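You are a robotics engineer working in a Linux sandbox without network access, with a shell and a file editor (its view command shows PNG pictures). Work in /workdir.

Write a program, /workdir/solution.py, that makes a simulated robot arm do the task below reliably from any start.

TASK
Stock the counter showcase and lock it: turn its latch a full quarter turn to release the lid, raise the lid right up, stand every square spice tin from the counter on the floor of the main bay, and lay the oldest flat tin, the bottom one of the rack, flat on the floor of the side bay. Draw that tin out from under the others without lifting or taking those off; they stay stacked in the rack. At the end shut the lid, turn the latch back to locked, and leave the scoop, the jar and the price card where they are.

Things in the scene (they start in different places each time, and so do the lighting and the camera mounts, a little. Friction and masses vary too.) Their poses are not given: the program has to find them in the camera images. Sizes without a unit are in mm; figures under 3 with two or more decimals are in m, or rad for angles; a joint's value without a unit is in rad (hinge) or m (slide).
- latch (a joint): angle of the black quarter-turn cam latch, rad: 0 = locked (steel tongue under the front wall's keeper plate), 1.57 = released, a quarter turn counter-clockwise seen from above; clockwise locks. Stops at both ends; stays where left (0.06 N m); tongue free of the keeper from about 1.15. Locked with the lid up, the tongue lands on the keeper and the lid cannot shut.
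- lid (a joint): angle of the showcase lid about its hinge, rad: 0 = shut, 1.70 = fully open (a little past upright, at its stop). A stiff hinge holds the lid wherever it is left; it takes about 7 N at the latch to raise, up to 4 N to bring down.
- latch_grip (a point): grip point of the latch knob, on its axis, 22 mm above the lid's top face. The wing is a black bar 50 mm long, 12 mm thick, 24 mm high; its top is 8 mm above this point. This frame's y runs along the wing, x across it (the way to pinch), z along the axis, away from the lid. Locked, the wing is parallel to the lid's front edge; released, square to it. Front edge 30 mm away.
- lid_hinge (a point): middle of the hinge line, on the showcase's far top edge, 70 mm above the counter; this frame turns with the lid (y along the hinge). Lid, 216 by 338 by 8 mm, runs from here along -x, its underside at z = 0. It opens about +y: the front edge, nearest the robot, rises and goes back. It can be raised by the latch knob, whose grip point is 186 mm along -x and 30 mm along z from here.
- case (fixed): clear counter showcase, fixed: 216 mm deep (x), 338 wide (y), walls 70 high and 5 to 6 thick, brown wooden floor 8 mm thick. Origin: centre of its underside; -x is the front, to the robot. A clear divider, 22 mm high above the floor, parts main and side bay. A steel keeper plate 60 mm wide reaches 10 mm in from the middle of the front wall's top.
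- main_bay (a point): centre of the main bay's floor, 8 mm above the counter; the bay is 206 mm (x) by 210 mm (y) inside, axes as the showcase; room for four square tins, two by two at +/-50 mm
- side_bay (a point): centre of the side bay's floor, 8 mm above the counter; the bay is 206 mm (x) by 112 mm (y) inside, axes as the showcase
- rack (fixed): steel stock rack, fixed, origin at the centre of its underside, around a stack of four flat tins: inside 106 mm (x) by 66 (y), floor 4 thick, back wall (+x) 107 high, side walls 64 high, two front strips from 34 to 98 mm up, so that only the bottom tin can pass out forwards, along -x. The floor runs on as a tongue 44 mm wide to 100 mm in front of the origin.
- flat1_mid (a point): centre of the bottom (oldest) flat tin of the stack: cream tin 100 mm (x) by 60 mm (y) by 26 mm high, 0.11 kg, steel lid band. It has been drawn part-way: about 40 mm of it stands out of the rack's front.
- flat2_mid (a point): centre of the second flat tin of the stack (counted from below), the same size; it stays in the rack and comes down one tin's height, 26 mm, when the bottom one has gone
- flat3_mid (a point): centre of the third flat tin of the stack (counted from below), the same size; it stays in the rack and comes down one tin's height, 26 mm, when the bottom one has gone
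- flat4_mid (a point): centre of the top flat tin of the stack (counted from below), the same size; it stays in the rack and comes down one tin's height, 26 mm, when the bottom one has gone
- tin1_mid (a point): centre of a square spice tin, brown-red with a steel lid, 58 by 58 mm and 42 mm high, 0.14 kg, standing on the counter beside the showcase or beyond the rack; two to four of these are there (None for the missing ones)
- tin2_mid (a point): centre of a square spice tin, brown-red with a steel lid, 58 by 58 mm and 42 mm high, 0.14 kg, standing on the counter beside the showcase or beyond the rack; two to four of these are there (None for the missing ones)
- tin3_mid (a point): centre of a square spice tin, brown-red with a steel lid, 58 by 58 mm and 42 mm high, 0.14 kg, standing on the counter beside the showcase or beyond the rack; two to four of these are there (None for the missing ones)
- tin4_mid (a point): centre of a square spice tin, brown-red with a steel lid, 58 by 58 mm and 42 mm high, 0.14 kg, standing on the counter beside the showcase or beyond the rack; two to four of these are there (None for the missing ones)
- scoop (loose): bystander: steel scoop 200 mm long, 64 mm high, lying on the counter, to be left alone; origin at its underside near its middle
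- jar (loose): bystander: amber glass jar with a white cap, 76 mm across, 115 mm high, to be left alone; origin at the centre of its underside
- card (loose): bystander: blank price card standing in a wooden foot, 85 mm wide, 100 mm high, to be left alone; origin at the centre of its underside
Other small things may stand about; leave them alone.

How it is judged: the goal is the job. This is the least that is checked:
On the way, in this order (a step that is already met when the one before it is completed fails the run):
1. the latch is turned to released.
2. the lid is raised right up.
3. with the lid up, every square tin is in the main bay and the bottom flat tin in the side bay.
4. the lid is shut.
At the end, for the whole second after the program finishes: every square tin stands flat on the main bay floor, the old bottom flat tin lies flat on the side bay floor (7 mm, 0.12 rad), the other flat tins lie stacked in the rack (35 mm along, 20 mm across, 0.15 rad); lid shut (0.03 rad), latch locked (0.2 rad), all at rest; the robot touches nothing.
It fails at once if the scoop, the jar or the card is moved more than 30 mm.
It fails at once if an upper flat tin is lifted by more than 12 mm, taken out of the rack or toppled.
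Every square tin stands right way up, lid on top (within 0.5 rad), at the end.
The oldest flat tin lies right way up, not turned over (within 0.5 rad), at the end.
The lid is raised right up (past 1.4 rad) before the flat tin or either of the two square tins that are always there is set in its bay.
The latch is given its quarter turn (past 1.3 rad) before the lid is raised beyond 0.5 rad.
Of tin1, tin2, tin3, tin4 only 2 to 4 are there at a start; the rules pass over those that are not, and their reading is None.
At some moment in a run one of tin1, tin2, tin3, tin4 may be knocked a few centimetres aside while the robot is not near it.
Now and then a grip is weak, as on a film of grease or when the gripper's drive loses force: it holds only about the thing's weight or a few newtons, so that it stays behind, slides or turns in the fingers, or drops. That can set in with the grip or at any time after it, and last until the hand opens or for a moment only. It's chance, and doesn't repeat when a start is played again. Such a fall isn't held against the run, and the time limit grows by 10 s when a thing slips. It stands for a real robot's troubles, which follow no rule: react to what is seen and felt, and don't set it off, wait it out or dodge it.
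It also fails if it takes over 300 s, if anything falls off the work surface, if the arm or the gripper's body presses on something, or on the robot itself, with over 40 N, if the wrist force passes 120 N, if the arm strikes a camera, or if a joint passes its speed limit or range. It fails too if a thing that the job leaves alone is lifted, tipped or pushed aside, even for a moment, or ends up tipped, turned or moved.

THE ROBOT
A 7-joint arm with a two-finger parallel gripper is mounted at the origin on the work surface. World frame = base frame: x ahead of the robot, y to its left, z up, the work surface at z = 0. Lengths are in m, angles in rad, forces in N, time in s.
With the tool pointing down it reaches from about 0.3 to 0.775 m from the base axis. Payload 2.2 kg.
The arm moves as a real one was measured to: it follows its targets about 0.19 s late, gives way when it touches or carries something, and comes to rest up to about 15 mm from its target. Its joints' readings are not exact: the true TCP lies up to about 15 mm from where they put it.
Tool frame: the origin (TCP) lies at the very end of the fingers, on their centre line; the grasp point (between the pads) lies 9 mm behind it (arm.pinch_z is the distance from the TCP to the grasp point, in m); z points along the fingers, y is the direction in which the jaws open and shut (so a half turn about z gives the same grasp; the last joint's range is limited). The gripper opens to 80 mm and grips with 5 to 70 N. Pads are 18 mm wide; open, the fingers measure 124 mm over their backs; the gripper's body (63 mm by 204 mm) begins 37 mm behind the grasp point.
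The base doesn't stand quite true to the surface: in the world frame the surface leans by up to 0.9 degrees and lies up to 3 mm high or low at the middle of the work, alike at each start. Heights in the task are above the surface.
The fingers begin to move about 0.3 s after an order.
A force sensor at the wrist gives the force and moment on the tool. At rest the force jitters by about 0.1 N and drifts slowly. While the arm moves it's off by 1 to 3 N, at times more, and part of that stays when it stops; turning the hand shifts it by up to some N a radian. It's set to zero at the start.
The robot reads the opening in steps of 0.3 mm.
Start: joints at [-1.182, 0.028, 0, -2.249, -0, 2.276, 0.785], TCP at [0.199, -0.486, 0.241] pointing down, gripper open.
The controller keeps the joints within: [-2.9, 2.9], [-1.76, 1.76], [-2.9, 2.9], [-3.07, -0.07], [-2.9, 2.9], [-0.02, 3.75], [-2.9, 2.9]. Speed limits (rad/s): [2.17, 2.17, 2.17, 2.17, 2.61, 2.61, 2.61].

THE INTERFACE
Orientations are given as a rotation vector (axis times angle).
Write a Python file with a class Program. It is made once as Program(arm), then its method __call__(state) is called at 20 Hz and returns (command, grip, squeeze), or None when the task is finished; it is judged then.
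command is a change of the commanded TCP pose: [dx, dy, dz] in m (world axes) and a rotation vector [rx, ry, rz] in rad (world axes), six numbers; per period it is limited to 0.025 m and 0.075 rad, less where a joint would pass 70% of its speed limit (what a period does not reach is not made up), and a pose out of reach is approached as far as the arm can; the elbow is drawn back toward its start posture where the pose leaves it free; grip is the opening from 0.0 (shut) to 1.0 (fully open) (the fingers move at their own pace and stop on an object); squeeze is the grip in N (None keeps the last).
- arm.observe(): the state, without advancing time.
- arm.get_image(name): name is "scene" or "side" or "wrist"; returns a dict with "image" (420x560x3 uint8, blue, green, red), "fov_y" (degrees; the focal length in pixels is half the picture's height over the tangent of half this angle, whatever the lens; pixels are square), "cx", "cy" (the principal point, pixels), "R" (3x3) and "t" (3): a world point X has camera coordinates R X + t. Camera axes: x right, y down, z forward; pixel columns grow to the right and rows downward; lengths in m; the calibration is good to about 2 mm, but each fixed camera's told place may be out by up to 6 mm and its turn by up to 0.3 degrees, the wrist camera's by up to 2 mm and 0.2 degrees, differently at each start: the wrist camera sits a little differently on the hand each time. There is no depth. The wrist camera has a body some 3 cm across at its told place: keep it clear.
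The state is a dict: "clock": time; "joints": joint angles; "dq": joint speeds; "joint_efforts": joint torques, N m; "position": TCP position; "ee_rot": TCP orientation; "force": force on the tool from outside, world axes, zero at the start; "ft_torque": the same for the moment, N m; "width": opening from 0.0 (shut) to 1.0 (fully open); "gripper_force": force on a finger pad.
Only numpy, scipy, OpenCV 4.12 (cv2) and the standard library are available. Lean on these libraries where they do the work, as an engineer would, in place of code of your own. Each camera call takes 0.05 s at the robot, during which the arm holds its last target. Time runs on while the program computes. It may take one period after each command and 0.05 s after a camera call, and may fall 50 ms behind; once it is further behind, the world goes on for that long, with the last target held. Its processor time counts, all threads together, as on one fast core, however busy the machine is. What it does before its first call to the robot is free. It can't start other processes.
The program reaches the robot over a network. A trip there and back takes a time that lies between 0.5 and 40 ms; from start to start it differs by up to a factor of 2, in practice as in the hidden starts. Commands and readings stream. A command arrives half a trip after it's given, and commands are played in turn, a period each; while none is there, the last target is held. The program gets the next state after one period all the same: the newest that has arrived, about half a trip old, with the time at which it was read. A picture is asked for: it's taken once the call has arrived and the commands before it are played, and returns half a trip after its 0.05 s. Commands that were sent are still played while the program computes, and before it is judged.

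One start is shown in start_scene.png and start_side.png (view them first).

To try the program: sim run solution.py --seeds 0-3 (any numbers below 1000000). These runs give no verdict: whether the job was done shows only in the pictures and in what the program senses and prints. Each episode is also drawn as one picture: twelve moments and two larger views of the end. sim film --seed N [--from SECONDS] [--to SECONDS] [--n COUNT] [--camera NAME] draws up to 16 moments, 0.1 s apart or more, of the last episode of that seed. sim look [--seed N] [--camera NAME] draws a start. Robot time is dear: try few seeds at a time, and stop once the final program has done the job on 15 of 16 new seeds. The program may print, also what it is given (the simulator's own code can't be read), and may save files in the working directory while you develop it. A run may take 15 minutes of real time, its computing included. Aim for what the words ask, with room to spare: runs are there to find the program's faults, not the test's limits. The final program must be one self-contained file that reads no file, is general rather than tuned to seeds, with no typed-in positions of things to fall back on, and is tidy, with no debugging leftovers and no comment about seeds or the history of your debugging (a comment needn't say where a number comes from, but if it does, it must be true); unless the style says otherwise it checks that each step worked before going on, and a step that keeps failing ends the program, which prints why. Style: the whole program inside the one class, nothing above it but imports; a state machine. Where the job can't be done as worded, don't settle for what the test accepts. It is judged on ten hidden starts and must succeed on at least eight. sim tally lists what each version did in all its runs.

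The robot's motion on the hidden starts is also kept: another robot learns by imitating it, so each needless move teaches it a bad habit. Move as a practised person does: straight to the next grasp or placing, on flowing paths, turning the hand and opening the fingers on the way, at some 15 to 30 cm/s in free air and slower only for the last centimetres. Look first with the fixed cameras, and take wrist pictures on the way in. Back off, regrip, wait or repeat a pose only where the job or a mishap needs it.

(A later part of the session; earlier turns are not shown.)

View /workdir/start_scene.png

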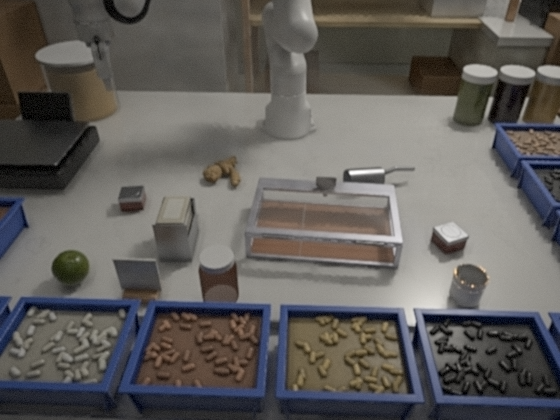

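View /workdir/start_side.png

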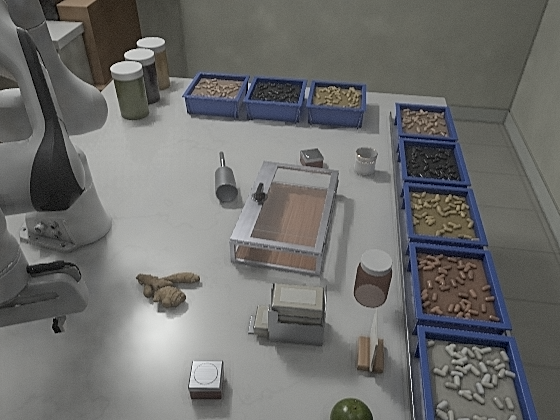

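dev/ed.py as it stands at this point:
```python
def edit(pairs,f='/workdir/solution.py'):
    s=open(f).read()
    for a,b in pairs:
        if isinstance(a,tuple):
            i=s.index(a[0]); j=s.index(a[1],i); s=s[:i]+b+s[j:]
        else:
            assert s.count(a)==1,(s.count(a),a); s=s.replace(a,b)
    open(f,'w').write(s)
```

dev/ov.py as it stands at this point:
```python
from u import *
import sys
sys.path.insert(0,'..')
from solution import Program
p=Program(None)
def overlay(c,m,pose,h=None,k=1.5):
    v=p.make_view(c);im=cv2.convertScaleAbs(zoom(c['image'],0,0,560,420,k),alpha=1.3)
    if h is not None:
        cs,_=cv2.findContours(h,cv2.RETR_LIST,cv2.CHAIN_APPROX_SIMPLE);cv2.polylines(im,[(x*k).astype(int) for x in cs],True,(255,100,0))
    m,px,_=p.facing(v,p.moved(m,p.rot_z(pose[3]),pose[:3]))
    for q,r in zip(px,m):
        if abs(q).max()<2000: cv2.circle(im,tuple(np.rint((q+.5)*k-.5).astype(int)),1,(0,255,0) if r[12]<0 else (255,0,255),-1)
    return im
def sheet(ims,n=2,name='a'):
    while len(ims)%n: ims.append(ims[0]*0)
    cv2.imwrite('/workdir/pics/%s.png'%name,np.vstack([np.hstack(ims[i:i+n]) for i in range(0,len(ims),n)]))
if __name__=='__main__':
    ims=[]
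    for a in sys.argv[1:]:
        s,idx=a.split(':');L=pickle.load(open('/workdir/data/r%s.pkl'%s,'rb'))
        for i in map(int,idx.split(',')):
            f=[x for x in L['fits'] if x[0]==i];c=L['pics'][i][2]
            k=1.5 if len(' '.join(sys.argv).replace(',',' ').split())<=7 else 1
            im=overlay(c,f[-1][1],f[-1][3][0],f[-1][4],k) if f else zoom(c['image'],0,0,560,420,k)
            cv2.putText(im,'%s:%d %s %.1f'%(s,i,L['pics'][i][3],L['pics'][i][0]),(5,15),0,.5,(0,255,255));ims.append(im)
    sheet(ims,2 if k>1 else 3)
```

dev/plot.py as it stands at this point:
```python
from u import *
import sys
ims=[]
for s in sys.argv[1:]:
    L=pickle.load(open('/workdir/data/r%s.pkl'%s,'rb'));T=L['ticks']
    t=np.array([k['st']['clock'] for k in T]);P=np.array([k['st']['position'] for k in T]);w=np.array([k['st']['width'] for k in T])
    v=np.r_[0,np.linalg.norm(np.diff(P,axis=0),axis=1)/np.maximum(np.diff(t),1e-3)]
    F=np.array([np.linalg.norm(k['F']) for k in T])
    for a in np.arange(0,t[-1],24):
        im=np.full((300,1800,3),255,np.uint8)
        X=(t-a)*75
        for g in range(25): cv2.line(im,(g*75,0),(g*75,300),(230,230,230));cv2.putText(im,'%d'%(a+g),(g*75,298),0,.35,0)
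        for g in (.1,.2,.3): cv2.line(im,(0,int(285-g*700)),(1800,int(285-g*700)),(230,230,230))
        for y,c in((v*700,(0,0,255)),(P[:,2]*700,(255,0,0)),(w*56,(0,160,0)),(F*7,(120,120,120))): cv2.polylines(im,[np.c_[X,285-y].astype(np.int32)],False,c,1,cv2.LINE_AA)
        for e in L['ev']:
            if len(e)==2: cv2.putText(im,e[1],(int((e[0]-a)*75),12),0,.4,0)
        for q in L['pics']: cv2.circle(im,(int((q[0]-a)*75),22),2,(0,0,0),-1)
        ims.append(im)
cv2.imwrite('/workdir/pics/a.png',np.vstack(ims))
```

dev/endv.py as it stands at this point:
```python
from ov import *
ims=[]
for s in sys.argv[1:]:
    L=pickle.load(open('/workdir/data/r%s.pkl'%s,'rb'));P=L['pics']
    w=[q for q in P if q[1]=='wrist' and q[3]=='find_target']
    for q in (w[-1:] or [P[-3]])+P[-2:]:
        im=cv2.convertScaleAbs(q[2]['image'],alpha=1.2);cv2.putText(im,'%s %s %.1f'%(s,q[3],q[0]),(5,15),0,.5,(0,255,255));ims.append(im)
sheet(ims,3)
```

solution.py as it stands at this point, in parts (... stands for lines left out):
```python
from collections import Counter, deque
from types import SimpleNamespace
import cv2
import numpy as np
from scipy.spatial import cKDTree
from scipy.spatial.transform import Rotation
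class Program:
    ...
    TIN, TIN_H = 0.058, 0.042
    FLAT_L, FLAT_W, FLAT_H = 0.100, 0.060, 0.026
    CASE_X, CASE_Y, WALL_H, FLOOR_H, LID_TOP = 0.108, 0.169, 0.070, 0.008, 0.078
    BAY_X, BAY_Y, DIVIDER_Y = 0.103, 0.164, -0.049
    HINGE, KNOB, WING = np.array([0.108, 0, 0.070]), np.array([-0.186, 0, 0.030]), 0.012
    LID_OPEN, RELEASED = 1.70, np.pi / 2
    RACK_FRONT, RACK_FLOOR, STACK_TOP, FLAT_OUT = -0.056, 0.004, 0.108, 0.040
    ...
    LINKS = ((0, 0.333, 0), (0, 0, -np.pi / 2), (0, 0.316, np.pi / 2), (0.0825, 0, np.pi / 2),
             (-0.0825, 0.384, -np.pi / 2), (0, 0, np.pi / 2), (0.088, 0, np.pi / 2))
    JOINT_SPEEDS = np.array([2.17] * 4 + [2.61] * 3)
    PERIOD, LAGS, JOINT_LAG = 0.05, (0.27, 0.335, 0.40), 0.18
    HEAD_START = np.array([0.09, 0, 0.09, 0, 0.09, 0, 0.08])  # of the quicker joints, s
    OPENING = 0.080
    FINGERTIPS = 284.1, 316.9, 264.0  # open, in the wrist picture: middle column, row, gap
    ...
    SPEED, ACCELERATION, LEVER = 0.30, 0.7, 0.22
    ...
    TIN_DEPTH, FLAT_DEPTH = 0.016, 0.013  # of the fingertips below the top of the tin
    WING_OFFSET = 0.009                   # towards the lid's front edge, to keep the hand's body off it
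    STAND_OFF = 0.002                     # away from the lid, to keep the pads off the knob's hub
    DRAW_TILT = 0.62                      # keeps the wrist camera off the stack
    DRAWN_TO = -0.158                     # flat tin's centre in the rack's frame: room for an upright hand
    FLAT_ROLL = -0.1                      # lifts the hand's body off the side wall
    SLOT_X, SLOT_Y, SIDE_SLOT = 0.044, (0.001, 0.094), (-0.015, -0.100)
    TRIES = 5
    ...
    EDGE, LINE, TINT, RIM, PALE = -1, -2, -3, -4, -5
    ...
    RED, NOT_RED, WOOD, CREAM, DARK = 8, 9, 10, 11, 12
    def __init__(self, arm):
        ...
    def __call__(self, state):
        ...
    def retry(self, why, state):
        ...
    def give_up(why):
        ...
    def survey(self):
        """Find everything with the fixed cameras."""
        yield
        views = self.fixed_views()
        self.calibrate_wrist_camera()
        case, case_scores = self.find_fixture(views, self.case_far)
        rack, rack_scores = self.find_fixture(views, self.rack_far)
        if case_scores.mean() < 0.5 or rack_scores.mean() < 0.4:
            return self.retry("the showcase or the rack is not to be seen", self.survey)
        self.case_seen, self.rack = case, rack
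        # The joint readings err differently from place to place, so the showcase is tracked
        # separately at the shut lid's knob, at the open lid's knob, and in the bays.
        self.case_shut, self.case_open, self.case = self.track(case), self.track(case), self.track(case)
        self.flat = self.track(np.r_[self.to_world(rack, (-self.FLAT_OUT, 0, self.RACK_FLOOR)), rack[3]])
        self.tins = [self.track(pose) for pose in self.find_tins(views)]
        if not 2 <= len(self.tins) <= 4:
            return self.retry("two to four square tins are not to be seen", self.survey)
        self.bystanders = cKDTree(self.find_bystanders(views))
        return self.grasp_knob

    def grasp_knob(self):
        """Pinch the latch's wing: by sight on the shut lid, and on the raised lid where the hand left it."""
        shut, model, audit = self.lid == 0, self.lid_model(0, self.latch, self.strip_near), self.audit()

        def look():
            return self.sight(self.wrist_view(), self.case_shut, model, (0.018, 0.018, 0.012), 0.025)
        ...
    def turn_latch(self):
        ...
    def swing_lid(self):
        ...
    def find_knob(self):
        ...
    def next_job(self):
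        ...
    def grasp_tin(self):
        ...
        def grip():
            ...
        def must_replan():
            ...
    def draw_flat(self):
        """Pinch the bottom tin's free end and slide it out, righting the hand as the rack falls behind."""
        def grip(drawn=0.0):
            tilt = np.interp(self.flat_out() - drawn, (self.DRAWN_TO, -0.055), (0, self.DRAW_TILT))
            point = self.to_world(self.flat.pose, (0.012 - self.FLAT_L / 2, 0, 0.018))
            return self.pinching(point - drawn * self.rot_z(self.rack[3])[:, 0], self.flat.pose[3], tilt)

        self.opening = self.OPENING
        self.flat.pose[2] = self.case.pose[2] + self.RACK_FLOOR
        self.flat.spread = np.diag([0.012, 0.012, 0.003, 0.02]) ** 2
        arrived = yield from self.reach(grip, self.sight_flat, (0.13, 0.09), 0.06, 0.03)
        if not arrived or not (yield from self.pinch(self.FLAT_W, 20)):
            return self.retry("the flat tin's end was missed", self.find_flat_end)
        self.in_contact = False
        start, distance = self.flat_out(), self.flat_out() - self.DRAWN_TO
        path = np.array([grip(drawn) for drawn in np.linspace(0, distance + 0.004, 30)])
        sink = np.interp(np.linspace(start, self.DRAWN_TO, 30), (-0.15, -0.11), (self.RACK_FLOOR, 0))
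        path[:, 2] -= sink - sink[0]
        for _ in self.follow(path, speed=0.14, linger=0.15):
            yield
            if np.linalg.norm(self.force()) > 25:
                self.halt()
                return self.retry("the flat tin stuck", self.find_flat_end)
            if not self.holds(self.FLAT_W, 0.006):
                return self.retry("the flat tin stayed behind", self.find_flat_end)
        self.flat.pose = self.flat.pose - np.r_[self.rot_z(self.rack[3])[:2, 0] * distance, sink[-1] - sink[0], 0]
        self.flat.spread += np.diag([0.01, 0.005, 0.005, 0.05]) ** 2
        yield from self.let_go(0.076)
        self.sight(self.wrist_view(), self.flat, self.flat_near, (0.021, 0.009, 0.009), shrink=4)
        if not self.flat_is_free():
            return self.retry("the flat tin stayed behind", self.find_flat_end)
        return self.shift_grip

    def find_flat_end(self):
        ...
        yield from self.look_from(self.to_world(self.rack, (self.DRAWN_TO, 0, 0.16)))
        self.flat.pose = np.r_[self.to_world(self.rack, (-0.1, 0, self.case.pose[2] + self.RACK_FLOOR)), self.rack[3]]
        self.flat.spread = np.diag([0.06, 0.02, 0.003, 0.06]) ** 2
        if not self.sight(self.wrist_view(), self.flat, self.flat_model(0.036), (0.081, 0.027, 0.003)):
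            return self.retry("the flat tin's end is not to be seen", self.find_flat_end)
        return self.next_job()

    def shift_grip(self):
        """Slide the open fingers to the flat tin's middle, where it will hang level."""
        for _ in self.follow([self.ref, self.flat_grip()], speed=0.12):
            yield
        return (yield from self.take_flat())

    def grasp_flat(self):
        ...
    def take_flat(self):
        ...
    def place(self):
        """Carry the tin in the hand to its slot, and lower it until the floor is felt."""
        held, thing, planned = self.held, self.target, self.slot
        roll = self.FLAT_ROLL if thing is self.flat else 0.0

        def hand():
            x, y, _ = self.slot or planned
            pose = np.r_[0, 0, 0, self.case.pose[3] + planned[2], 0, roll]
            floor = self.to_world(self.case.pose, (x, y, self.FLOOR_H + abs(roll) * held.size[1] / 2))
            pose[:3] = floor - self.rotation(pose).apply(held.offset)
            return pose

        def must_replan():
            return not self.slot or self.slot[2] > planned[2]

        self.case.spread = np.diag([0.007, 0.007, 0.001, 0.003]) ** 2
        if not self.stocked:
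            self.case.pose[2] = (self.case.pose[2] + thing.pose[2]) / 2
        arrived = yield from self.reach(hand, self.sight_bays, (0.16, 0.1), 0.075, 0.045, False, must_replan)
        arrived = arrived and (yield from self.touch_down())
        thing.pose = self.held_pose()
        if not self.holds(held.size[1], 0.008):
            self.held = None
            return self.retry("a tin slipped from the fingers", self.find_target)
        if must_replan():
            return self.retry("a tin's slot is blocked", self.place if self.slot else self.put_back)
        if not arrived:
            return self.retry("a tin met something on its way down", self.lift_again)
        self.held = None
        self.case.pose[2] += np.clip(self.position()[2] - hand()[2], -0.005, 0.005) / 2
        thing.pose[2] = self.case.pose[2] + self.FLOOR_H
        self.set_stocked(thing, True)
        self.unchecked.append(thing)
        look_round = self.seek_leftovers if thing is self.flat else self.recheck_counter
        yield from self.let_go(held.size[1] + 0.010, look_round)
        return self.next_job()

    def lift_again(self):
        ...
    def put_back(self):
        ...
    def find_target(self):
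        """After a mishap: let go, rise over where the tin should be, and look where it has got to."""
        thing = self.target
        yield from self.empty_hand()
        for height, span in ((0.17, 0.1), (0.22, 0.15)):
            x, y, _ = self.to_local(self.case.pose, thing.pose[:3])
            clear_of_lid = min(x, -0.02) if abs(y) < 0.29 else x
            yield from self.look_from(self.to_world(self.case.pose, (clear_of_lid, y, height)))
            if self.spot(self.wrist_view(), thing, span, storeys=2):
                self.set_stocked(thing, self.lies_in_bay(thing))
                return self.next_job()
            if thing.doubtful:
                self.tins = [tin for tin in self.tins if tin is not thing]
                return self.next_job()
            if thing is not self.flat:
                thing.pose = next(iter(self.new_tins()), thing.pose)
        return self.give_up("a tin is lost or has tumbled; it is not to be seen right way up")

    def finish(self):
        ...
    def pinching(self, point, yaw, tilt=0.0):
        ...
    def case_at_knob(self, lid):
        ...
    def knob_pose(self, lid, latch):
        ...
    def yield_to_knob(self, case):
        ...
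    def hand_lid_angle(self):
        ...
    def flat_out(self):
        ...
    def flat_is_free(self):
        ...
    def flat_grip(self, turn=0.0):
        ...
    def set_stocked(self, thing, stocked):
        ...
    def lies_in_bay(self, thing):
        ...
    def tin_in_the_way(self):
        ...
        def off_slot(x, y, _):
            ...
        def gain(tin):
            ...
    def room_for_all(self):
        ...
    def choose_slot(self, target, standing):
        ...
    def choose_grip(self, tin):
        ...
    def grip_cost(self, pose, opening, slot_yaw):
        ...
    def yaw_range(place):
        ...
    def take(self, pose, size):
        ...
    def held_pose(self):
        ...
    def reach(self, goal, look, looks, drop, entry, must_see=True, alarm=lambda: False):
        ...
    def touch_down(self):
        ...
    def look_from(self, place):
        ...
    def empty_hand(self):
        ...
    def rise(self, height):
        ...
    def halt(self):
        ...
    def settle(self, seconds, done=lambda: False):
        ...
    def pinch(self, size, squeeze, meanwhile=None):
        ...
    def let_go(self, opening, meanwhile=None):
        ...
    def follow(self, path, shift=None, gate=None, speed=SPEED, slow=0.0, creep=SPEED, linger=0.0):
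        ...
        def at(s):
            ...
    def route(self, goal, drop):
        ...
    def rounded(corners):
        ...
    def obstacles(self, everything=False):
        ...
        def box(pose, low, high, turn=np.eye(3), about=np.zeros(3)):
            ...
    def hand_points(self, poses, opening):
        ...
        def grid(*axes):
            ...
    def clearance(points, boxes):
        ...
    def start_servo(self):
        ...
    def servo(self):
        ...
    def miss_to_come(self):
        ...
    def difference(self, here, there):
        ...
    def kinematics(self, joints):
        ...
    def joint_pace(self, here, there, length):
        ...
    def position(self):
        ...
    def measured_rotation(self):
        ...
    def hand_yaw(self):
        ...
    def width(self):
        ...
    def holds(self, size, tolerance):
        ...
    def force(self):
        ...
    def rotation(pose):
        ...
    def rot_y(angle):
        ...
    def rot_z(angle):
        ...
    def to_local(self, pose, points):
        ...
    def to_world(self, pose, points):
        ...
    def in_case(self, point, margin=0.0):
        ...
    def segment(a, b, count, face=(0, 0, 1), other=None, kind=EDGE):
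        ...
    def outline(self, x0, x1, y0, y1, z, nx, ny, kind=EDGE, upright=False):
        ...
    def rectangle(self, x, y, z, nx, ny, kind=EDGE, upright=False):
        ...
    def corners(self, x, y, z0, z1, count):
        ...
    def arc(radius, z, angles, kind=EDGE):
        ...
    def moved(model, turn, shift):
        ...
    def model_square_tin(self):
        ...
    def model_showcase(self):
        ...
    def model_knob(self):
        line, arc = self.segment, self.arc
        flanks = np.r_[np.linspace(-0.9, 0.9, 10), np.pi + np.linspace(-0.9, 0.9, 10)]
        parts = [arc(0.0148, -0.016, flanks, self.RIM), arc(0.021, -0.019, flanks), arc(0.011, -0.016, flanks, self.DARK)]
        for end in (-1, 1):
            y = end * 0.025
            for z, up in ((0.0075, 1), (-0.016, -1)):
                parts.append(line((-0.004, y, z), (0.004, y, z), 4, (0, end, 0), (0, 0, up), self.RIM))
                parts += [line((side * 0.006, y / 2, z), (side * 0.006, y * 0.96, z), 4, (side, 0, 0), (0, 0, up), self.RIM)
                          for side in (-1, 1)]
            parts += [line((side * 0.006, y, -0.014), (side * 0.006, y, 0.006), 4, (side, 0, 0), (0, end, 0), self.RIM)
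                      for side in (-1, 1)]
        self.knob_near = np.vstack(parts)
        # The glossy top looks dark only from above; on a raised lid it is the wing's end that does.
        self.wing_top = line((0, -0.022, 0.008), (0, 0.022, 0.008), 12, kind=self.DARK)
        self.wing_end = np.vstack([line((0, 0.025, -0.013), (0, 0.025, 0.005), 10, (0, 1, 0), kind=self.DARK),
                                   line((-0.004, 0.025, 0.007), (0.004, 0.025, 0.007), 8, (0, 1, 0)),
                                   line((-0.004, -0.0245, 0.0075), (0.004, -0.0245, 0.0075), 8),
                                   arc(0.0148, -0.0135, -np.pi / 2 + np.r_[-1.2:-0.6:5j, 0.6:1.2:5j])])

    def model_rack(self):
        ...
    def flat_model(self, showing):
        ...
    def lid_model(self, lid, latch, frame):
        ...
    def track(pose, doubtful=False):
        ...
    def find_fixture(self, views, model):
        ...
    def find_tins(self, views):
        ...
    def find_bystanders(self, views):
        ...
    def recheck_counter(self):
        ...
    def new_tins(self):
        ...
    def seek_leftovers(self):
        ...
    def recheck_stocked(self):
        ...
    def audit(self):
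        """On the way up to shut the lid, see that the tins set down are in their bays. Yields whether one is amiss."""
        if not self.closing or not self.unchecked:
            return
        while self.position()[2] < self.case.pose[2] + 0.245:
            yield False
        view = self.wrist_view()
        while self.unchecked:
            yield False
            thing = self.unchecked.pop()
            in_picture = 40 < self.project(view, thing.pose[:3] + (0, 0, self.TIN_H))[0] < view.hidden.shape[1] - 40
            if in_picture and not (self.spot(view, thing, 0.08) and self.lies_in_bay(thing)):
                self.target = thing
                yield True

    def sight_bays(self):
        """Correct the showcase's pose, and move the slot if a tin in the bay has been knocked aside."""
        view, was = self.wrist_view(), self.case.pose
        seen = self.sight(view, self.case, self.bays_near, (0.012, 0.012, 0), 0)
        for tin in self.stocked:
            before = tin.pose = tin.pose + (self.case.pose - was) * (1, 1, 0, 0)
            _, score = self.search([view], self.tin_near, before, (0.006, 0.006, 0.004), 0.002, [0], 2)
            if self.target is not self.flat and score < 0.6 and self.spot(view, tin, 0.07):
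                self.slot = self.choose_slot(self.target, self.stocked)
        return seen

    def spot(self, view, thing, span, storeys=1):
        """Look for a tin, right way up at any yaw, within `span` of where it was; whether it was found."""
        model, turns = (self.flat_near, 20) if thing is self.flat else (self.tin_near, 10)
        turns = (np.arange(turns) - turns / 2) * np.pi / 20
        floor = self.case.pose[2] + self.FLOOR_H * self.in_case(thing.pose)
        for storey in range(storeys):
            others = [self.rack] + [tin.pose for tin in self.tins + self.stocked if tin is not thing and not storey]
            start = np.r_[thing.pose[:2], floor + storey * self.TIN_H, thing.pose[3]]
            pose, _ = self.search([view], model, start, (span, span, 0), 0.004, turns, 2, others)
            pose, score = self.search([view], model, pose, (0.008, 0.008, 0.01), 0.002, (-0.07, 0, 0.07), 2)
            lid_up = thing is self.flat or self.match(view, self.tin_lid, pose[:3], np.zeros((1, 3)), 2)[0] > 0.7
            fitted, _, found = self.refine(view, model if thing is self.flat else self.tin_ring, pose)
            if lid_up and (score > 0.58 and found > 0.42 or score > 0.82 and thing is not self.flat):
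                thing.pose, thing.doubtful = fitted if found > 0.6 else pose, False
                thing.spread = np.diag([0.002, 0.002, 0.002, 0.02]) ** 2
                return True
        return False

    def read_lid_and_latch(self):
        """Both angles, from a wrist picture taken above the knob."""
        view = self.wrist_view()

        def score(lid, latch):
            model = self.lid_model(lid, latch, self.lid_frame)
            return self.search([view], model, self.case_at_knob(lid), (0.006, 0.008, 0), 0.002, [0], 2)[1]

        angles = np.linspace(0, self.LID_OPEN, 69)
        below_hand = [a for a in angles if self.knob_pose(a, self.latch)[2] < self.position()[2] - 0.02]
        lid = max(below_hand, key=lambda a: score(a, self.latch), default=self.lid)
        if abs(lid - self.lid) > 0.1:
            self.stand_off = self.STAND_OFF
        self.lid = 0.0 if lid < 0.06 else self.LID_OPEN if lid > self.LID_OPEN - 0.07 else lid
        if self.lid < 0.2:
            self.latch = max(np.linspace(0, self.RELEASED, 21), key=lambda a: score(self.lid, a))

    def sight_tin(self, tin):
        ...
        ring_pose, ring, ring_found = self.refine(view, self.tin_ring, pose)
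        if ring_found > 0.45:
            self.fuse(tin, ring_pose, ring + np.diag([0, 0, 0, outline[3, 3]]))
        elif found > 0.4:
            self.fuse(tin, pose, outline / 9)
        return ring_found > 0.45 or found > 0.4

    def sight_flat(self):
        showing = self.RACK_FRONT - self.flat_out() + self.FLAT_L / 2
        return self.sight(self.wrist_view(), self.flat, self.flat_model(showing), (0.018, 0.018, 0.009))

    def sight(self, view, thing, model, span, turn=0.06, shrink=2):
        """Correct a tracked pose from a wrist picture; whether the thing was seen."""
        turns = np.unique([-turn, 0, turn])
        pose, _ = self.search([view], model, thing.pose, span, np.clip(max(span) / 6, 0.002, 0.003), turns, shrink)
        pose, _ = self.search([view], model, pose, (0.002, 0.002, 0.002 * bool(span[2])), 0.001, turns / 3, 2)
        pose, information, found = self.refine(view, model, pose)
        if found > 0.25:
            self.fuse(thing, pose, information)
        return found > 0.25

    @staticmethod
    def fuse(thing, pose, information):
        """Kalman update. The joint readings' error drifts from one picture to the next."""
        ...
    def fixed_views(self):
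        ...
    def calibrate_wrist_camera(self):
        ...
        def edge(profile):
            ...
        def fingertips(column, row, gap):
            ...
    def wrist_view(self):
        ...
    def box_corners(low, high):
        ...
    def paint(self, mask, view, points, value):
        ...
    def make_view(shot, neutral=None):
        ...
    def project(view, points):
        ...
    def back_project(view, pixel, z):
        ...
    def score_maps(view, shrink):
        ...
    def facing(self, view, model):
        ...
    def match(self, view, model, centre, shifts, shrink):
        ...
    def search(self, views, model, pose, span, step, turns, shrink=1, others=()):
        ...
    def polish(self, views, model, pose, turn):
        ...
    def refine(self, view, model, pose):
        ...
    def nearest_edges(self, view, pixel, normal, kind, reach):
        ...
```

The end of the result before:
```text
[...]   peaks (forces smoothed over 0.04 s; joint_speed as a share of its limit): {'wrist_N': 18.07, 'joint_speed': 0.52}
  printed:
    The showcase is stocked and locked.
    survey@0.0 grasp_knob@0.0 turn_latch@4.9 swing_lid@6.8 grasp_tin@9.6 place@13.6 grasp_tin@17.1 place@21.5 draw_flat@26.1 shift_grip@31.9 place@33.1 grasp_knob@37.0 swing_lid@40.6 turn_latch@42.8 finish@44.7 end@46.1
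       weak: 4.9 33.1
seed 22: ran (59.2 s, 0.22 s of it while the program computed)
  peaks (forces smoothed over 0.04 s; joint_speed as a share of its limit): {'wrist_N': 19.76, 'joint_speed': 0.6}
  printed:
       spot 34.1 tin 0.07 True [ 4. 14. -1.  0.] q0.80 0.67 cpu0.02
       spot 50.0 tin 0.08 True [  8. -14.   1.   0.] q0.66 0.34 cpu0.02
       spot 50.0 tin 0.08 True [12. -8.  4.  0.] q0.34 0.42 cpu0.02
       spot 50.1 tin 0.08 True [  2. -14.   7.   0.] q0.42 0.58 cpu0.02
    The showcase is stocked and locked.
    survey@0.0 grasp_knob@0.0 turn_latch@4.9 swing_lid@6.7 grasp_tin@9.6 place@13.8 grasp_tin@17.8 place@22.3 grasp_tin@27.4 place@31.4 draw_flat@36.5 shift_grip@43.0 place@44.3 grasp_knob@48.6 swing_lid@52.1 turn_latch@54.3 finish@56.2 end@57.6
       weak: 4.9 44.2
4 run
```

```bash
cd /workdir/dev; cat > e19.py <<'E'
from ed import edit
edit([
(("    def sight_bays(self):","    def spot(self"),'''    def sight_showcase(self, view):
        """Correct the showcase's pose by its floor's edges, and the poses of the tins in it along with it."""
        was, self.case.spread = self.case.pose, np.diag([0.007, 0.007, 0.001, 0.003]) ** 2
        seen = self.sight(view, self.case, self.bays_near, (0.015, 0.015, 0), 0)
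        for tin in self.stocked:
            tin.pose = tin.pose + (self.case.pose - was) * (1, 1, 0, 0)
        return seen

    def sight_bays(self):
        """See where the slot is, and move it if a tin in the main bay has been knocked aside."""
        view = self.wrist_view()
        seen = self.sight_showcase(view)
        for tin in self.stocked if self.target is not self.flat else ():
            _, score = self.search([view], self.tin_near, tin.pose, (0.006, 0.006, 0.004), 0.002, [0], 2)
            if score < 0.6 and self.spot(view, tin, 0.07):
                self.slot = self.choose_slot(self.target, self.stocked)
        return seen

'''),
("""        self.case.spread = np.diag([0.007, 0.007, 0.001, 0.003]) ** 2
        if not self.stocked:""","""        if not self.stocked:"""),
("""        view = self.wrist_view()
        while self.unchecked:
""","""        view = self.wrist_view()
        self.sight_showcase(view)
        while self.unchecked:
"""),
("""            if self.spot(self.wrist_view(), thing, span, storeys=2):
""","""            view = self.wrist_view()
            if self.in_case(thing.pose):
                self.sight_showcase(view)
            if self.spot(view, thing, span, storeys=2):
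"""),
("""                parts += [line((side * 0.006, y / 2, z), (side * 0.006, y * 0.96, z), 4, (side, 0, 0), (0, 0, up), self.RIM)
                          for side in (-1, 1)]
            parts += [line((side * 0.006, y, -0.014), (side * 0.006, y, 0.006), 4, (side, 0, 0), (0, end, 0), self.RIM)
                      for side in (-1, 1)]
""","""                parts += [line((x, y / 2, z), (x, y * 0.96, z), 4, (np.sign(x), 0, 0), (0, 0, up), self.RIM)
                          for x in (-0.006, 0.006)]
            parts += [line((x, y, -0.014), (x, y, 0.006), 4, (np.sign(x), 0, 0), (0, end, 0), self.RIM)
                      for x in (-0.006, 0.006)]
"""),
])
E
python3 e19.py
cat > m15.py <<'E'
from ov import *
from types import SimpleNamespace as NS
np.set_printoptions(precision=0,suppress=True,linewidth=220,floatmode='fixed')
p.arm=NS(pinch_z=.009)
for s in sys.argv[1:]:
    L=pickle.load(open('/workdir/data/r%s.pkl'%s,'rb'));F=L['final'];neutral=p.make_view(L['pics'][2][2]).typical
    f=[f for f in L['fits'] if L['pics'][f[0]][3]=='draw_flat' and len(f[1])<100][-1]
    v=p.make_view(L['pics'][f[0]][2],neutral);v.hidden=f[4];fl=f[3][0]
    st=np.r_[p.to_world(fl,(.04,0,.078)),fl[3]];a,sc=p.search([v],p.flat_near,st,(.008,.008,.008),.001,(-.03,0,.03),2);top,_,q=p.refine(v,p.flat_near,a)
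    T=[k for k in L['ticks'] if k['name'] in('draw_flat','shift_grip')]
    cam=np.array([k['st']['position']+Rot.from_rotvec(k['st']['ee_rot']).apply((.074,0,-.093)) for k in T])
    loc=p.to_local(top,cam)-(0,0,.026);d=np.linalg.norm(np.maximum(np.c_[np.abs(loc[:,0])-.052,np.abs(loc[:,1])-.033,loc[:,2]],0),axis=1)
    i=[i for i,q in enumerate(L['pics']) if q[3]=='grasp_knob' and q[0]>20][0];v=p.make_view(L['pics'][i][2],neutral)
    p.case,p.stocked=F['case'],[];b=p.case.pose.copy();r=p.sight_showcase(v)
    print(s,'cam-stack %.0f'%(d.min()*1000),loc[d.argmin()]*1000,'top rel',p.to_local(fl,top[:3])*1000,'%.2f'%q,'| audit case',r,(p.case.pose-b)*1000)
E
python3 m15.py 12 13 14 19 20 21 22; python3 plot.py 20; cp ../pics/a.png ../pics/b.png
cat > fin.py <<'E'
from ov import *
ims=[]
for s in sys.argv[1:]:
    L=pickle.load(open('/workdir/data/r%s.pkl'%s,'rb'));P=L['pics']
    a=[q for q in P if q[3]=='grasp_knob' and q[0]>20][0]
    for q in (a,P[-3],P[-1]):
        im=cv2.convertScaleAbs(q[2]['image'],alpha=1.2);cv2.putText(im,'%s %s %.1f'%(s,q[3],q[0]),(5,15),0,.5,(0,255,255));ims.append(im)
sheet(ims,3)
E
python3 fin.py 19 20 21 22
```

View /workdir/pics/a.png

View /workdir/pics/b.png

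```text
12 cam-stack 24 [-62.   0.  22.] top rel [36. -0. 82.] 0.57 | audit case True [ 2. -9. -3. -8.]
13 cam-stack 25 [-60.   1.  24.] top rel [35.  1. 82.] 0.58 | audit case True [  3.  -8.  -1. -11.]
14 cam-stack 28 [-61.   1.  27.] top rel [38. -1. 74.] 0.55 | audit case True [  2.  -1.  -5. -12.]
19 cam-stack 20 [-61.   1.  18.] top rel [36. -2. 83.] 0.34 | audit case True [-1. -9. -4. -7.]
20 cam-stack 24 [-65.  -4.  21.] top rel [39.  2. 83.] 0.50 | audit case True [ -1.  -8.  -3. -12.]
21 cam-stack 30 [-61.  -2.  28.] top rel [36.  3. 74.] 0.61 | audit case True [ 2. -9. -2. -8.]
22 cam-stack 35 [-69.   0.  31.] top rel [43.  1. 73.] 0.59 | audit case True [ -1.  -9.  -5. -13.]
```

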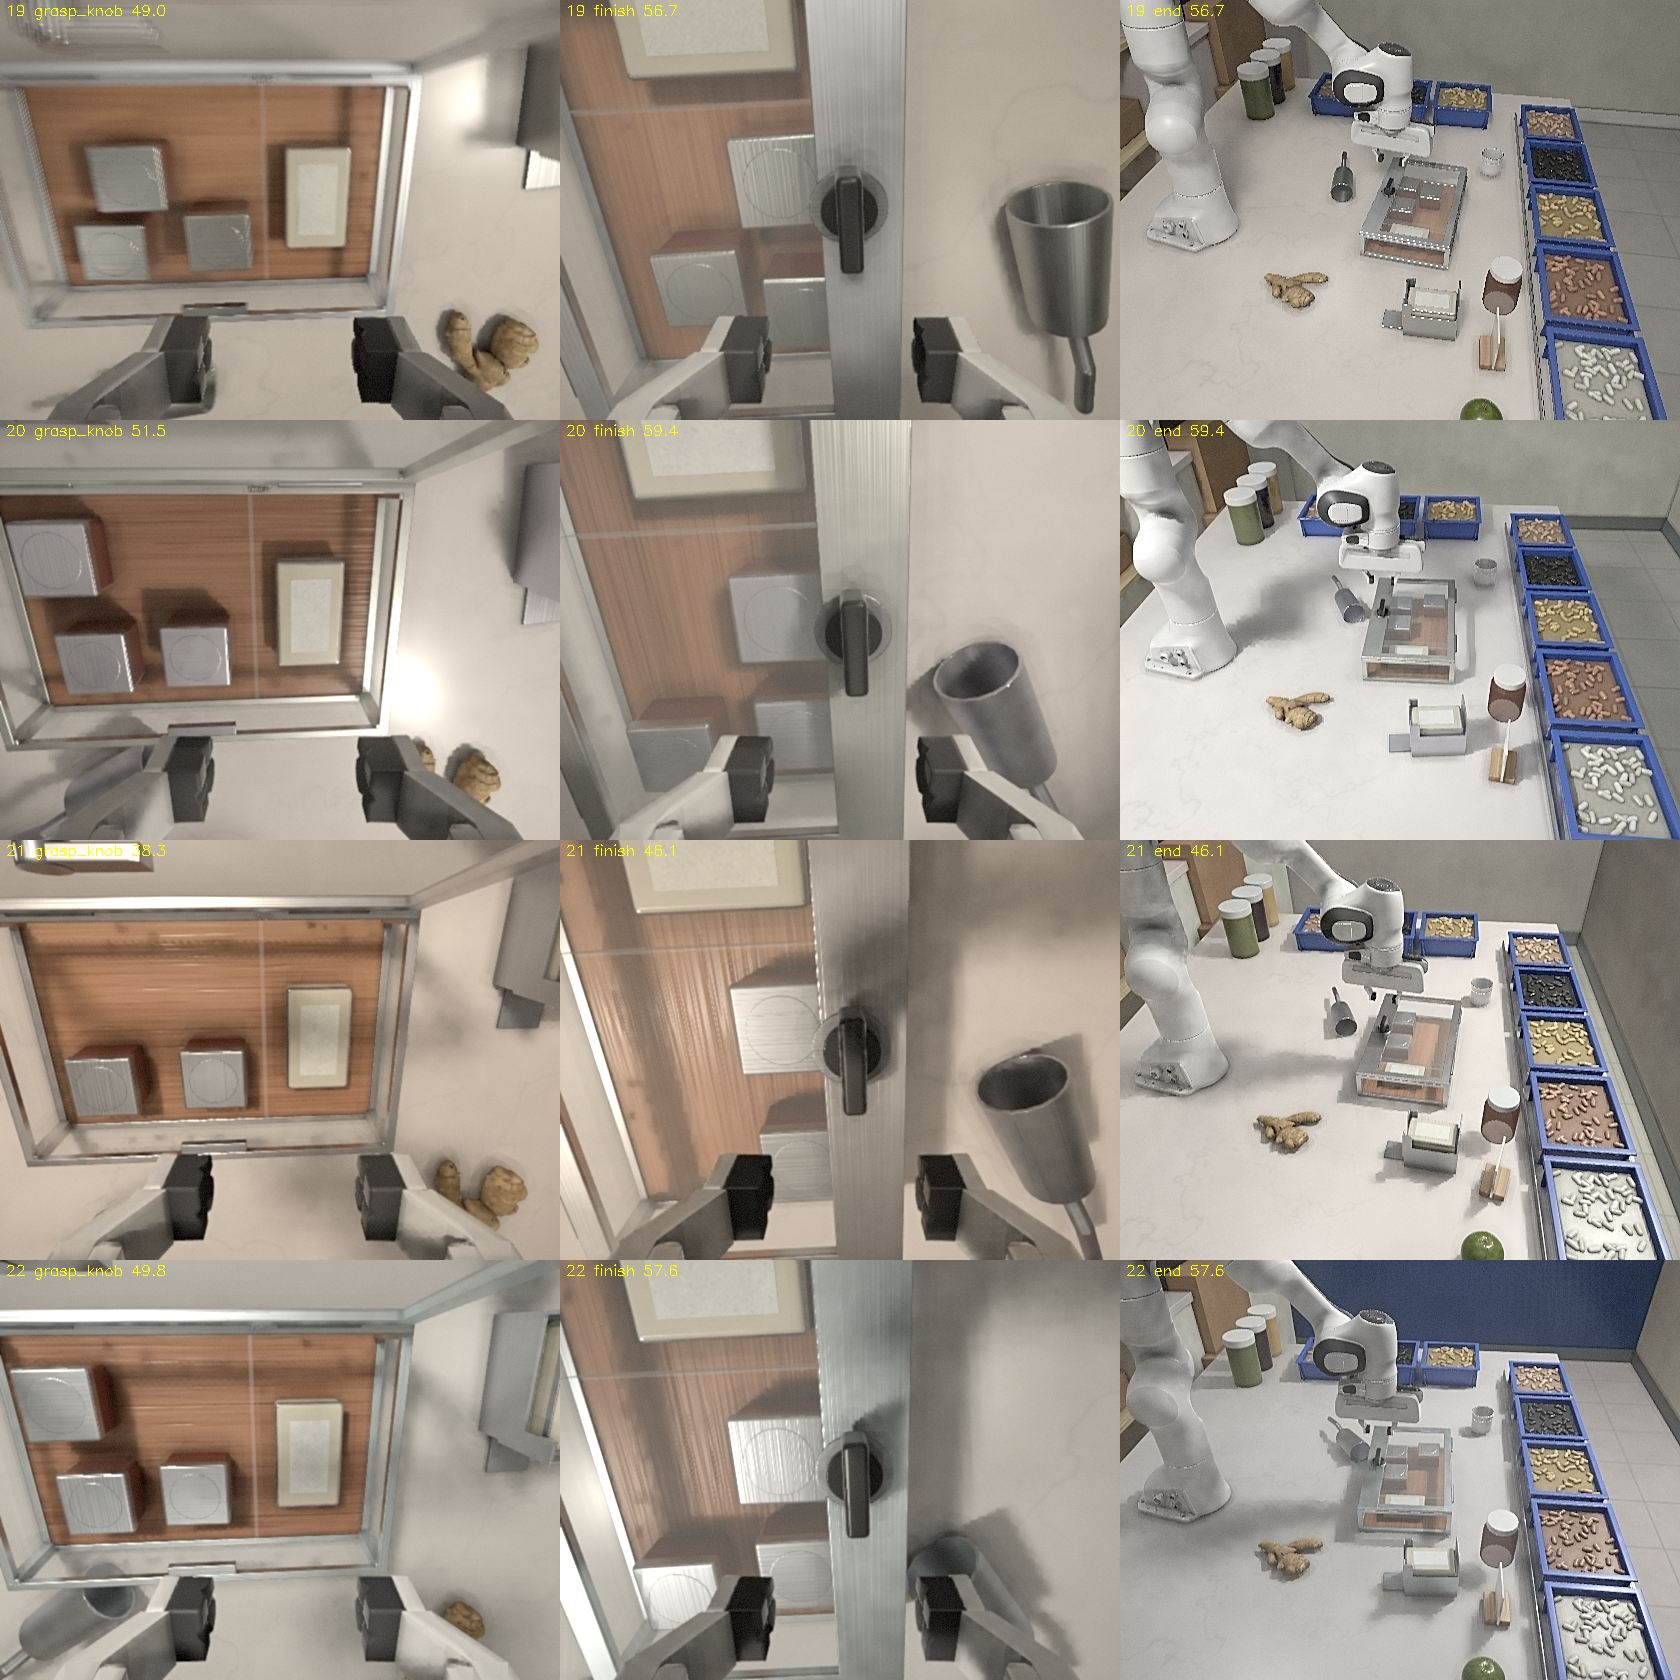

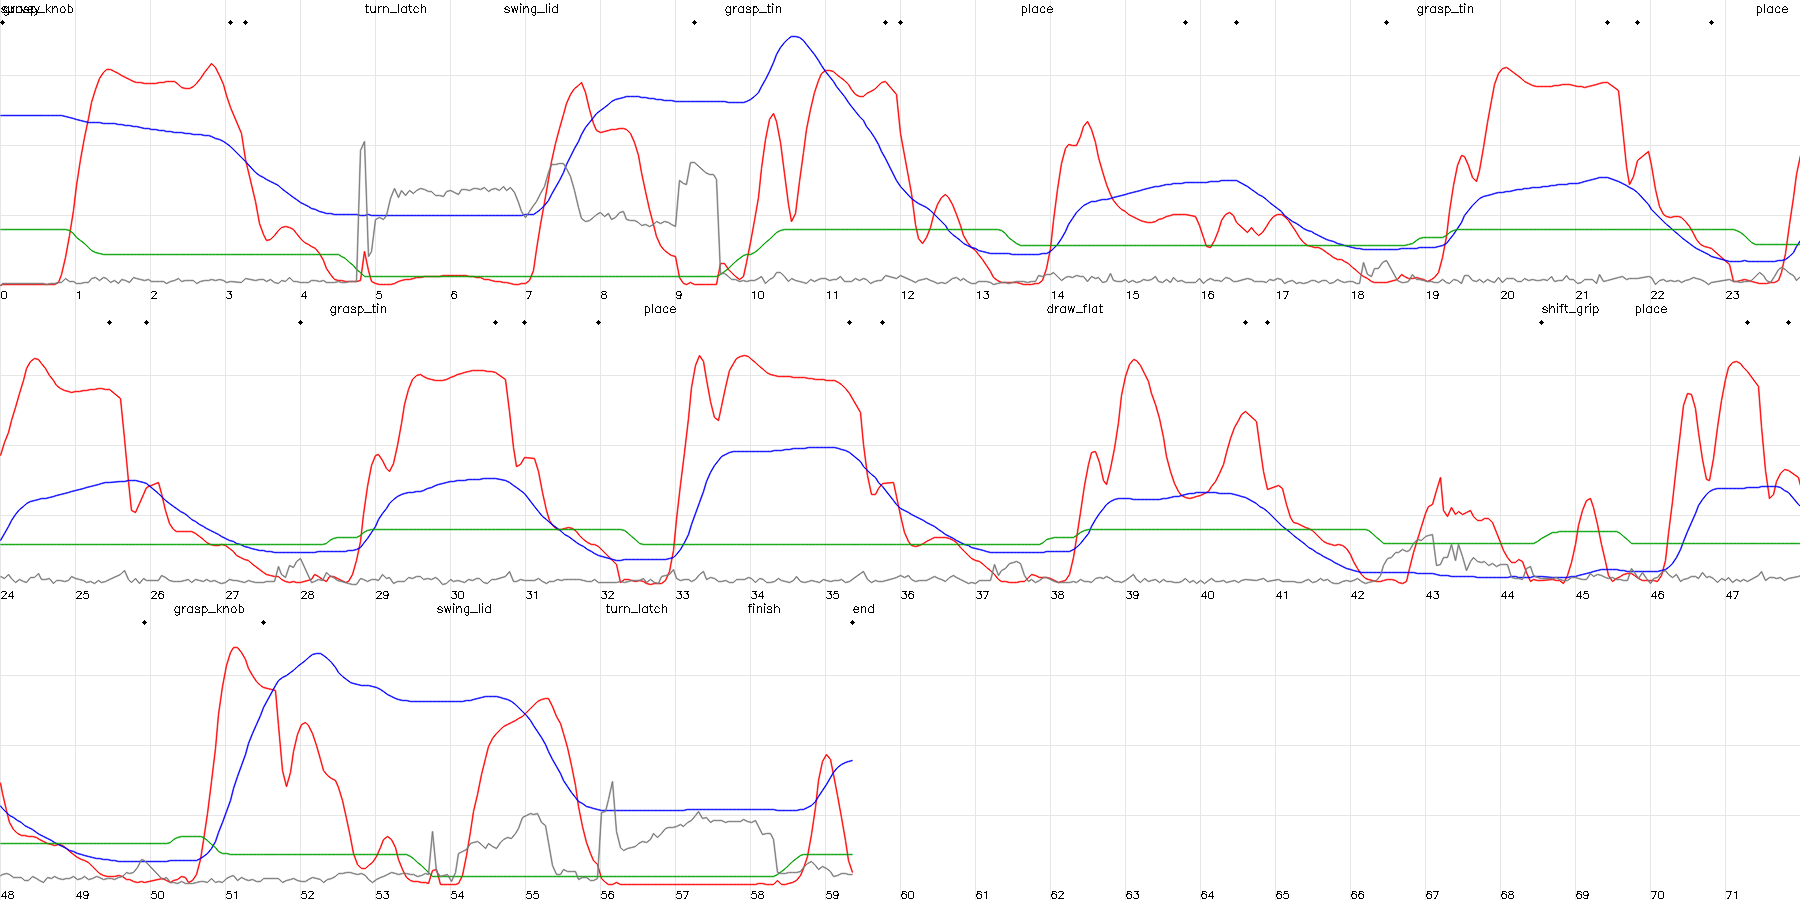

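```bash
cd /workdir/dev; cat > e20.py <<'E'
from ed import edit
edit([
(("    def sight_flat(self):","    def sight(self"),'''    def sight_flat(self):
        """What shows of the flat tin gives its place; while the stack rests on it, the top tin gives its height."""
        view, showing = self.wrist_view(), self.RACK_FRONT - self.flat_out() + self.FLAT_L / 2
        seen = self.sight(view, self.flat, self.flat_model(showing), (0.018, 0.018, 0.009))
        if seen and showing < self.FLAT_L / 2:
            above = np.array([0, 0, 3 * self.FLAT_H, 0])
            top = self.track(np.r_[self.to_world(self.flat.pose, (self.FLAT_OUT, 0, 0)), self.flat.pose[3]] + above)
            if self.sight(view, top, self.flat_near, (0.008, 0.008, 0.008), 0.03):
                self.fuse(self.flat, top.pose - above, np.diag([0, 0, 1 / top.spread[2, 2], 0]))
        return seen

'''),
])
E
python3 e20.py; cat > m16.py <<'E'
from ov import *
from types import SimpleNamespace as NS
np.set_printoptions(precision=1,suppress=True,linewidth=220,floatmode='fixed')
for s in [2,3,4,5,6,7,8,9,10,11,12,13,14,15,16,17,18,19,20,21,22]:
    L=pickle.load(open('/workdir/data/r%s.pkl'%s,'rb'));F=L['final'];neutral=p.make_view(L['pics'][2][2]).typical
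    fs=[f for f in L['fits'] if L['pics'][f[0]][3]=='draw_flat' and len(f[1])<100][:3]
    fs=[f for f in fs if L['pics'][f[0]][0]-L['pics'][fs[0][0]][0]<2][-2:]
    p.rack=F['rack'];o=''
    p.flat=NS(pose=np.r_[p.to_world(p.rack,(-.04,0,F['case'].pose[2]+.004)),p.rack[3]],spread=np.diag([.012,.012,.003,.02])**2);z0=p.flat.pose[2]
    for f in fs:
        v=p.make_view(L['pics'][f[0]][2],neutral);v.hidden=f[4];p.wrist_view=lambda:v
        r=p.sight_flat();o+=' %s %s sdz %.1f'%(r,p.flat.pose*1000,np.sqrt(p.flat.spread[2,2])*1000)
    a,sc=p.search([v],p.flat_near,np.r_[p.to_world(p.flat.pose,(.04,0,.078)),p.flat.pose[3]],(.008,.008,.008),.001,(-.03,0,.03),2);top,_,q=p.refine(v,p.flat_near,a)
    print(s,'z0 %.1f'%(z0*1000),o,'top z %.1f q%.2f'%(top[2]*1000-78,q))
E
python3 m16.py
```

```text
2 z0 10.4  True [ 567.5 -216.7   11.1 -109.1] sdz 0.9 True [ 566.1 -216.4    9.0 -102.9] sdz 0.8 top z 9.4 q0.61
3 z0 10.1  True [ 552.3 -228.8   12.5  -93.8] sdz 1.1 True [ 552.0 -229.8   12.0 -103.1] sdz 0.8 top z 11.6 q0.68
4 z0 12.4  True [ 572.6 -227.0   11.7  -69.8] sdz 1.0 True [ 571.6 -227.9    9.7  -69.3] sdz 0.8 top z 9.7 q0.62
5 z0 11.0  True [ 549.5 -223.4   10.7 -113.9] sdz 1.1 True [ 548.4 -223.8   10.3 -108.6] sdz 0.8 top z 10.5 q0.70
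6 z0 10.1  True [ 583.9 -226.2   14.8    0.6] sdz 1.1 True [ 581.4 -227.5   11.9   -3.4] sdz 0.8 top z 12.5 q0.52
7 z0 10.6  True [ 562.6 -221.2   18.9   67.6] sdz 1.5 True [ 559.0 -223.9   12.8   76.2] sdz 0.9 top z 11.7 q0.47
8 z0 10.6  True [ 576.0 -231.1   11.9  -29.8] sdz 1.1 True [ 574.7 -230.6    9.4  -30.3] sdz 0.8 top z 9.8 q0.52
9 z0 11.4  True [ 571.5 -225.7   13.3  100.9] sdz 1.1 True [ 569.7 -227.5   11.3   98.4] sdz 0.8 top z 11.6 q0.63
10 z0 10.5  True [ 565.9 -239.4   10.3   89.6] sdz 1.8 True [ 564.5 -241.2    9.1   87.2] sdz 0.9 top z 9.6 q0.56
11 z0 9.3  True [ 555.4 -215.0   11.1  -81.2] sdz 1.2 True [ 554.2 -213.7    8.1  -80.6] sdz 0.9 top z 7.3 q0.40
12 z0 12.6  True [ 563.6 -230.1   10.7  -86.6] sdz 1.0 True [ 561.7 -229.6    9.8  -78.8] sdz 0.8 top z 10.0 q0.57
13 z0 10.7  True [ 553.6 -208.7   12.5 -105.8] sdz 1.1 True [ 551.2 -209.9   10.7 -121.1] sdz 0.9 top z 10.9 q0.58
14 z0 15.3  True [ 571.2 -231.3   15.2   66.3] sdz 1.0 True [ 569.9 -232.1   12.3   54.9] sdz 0.8 top z 11.2 q0.55
15 z0 10.2  True [ 565.0 -232.7    9.6  -12.5] sdz 0.9 True [ 564.1 -231.7    9.6  -10.6] sdz 0.8 top z 8.8 q0.49
16 z0 11.9  True [ 566.5 -246.1   12.0  123.7] sdz 0.9 True [ 564.7 -247.1   10.1  110.1] sdz 0.8 top z 10.5 q0.54
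17 z0 11.2  True [ 558.4 -235.5   15.6   45.9] sdz 1.0 True [ 556.4 -239.0   12.7   48.2] sdz 0.8 top z 12.1 q0.60
18 z0 12.5  True [ 580.9 -229.5   13.0   39.9] sdz 1.1 True [ 578.6 -228.0   11.6   53.7] sdz 0.9 top z 10.8 q0.37
19 z0 12.6  True [ 560.2 -222.3   15.5   32.1] sdz 1.1 True [ 558.5 -223.5    9.1   28.5] sdz 0.9 top z 8.4 q0.46
20 z0 11.0  True [ 563.5 -248.7   11.7  118.3] sdz 0.9 True [ 561.4 -249.1   10.6  119.7] sdz 0.9 top z 11.1 q0.50
21 z0 11.7  True [ 572.4 -210.9   13.4  -85.7] sdz 1.1 True [ 572.3 -212.2   12.4  -99.3] sdz 0.9 top z 11.7 q0.61
22 z0 12.1  True [ 560.4 -222.9   11.5   72.3] sdz 1.0 True [ 558.9 -224.4   11.2   73.6] sdz 0.8 top z 10.4 q0.59
```

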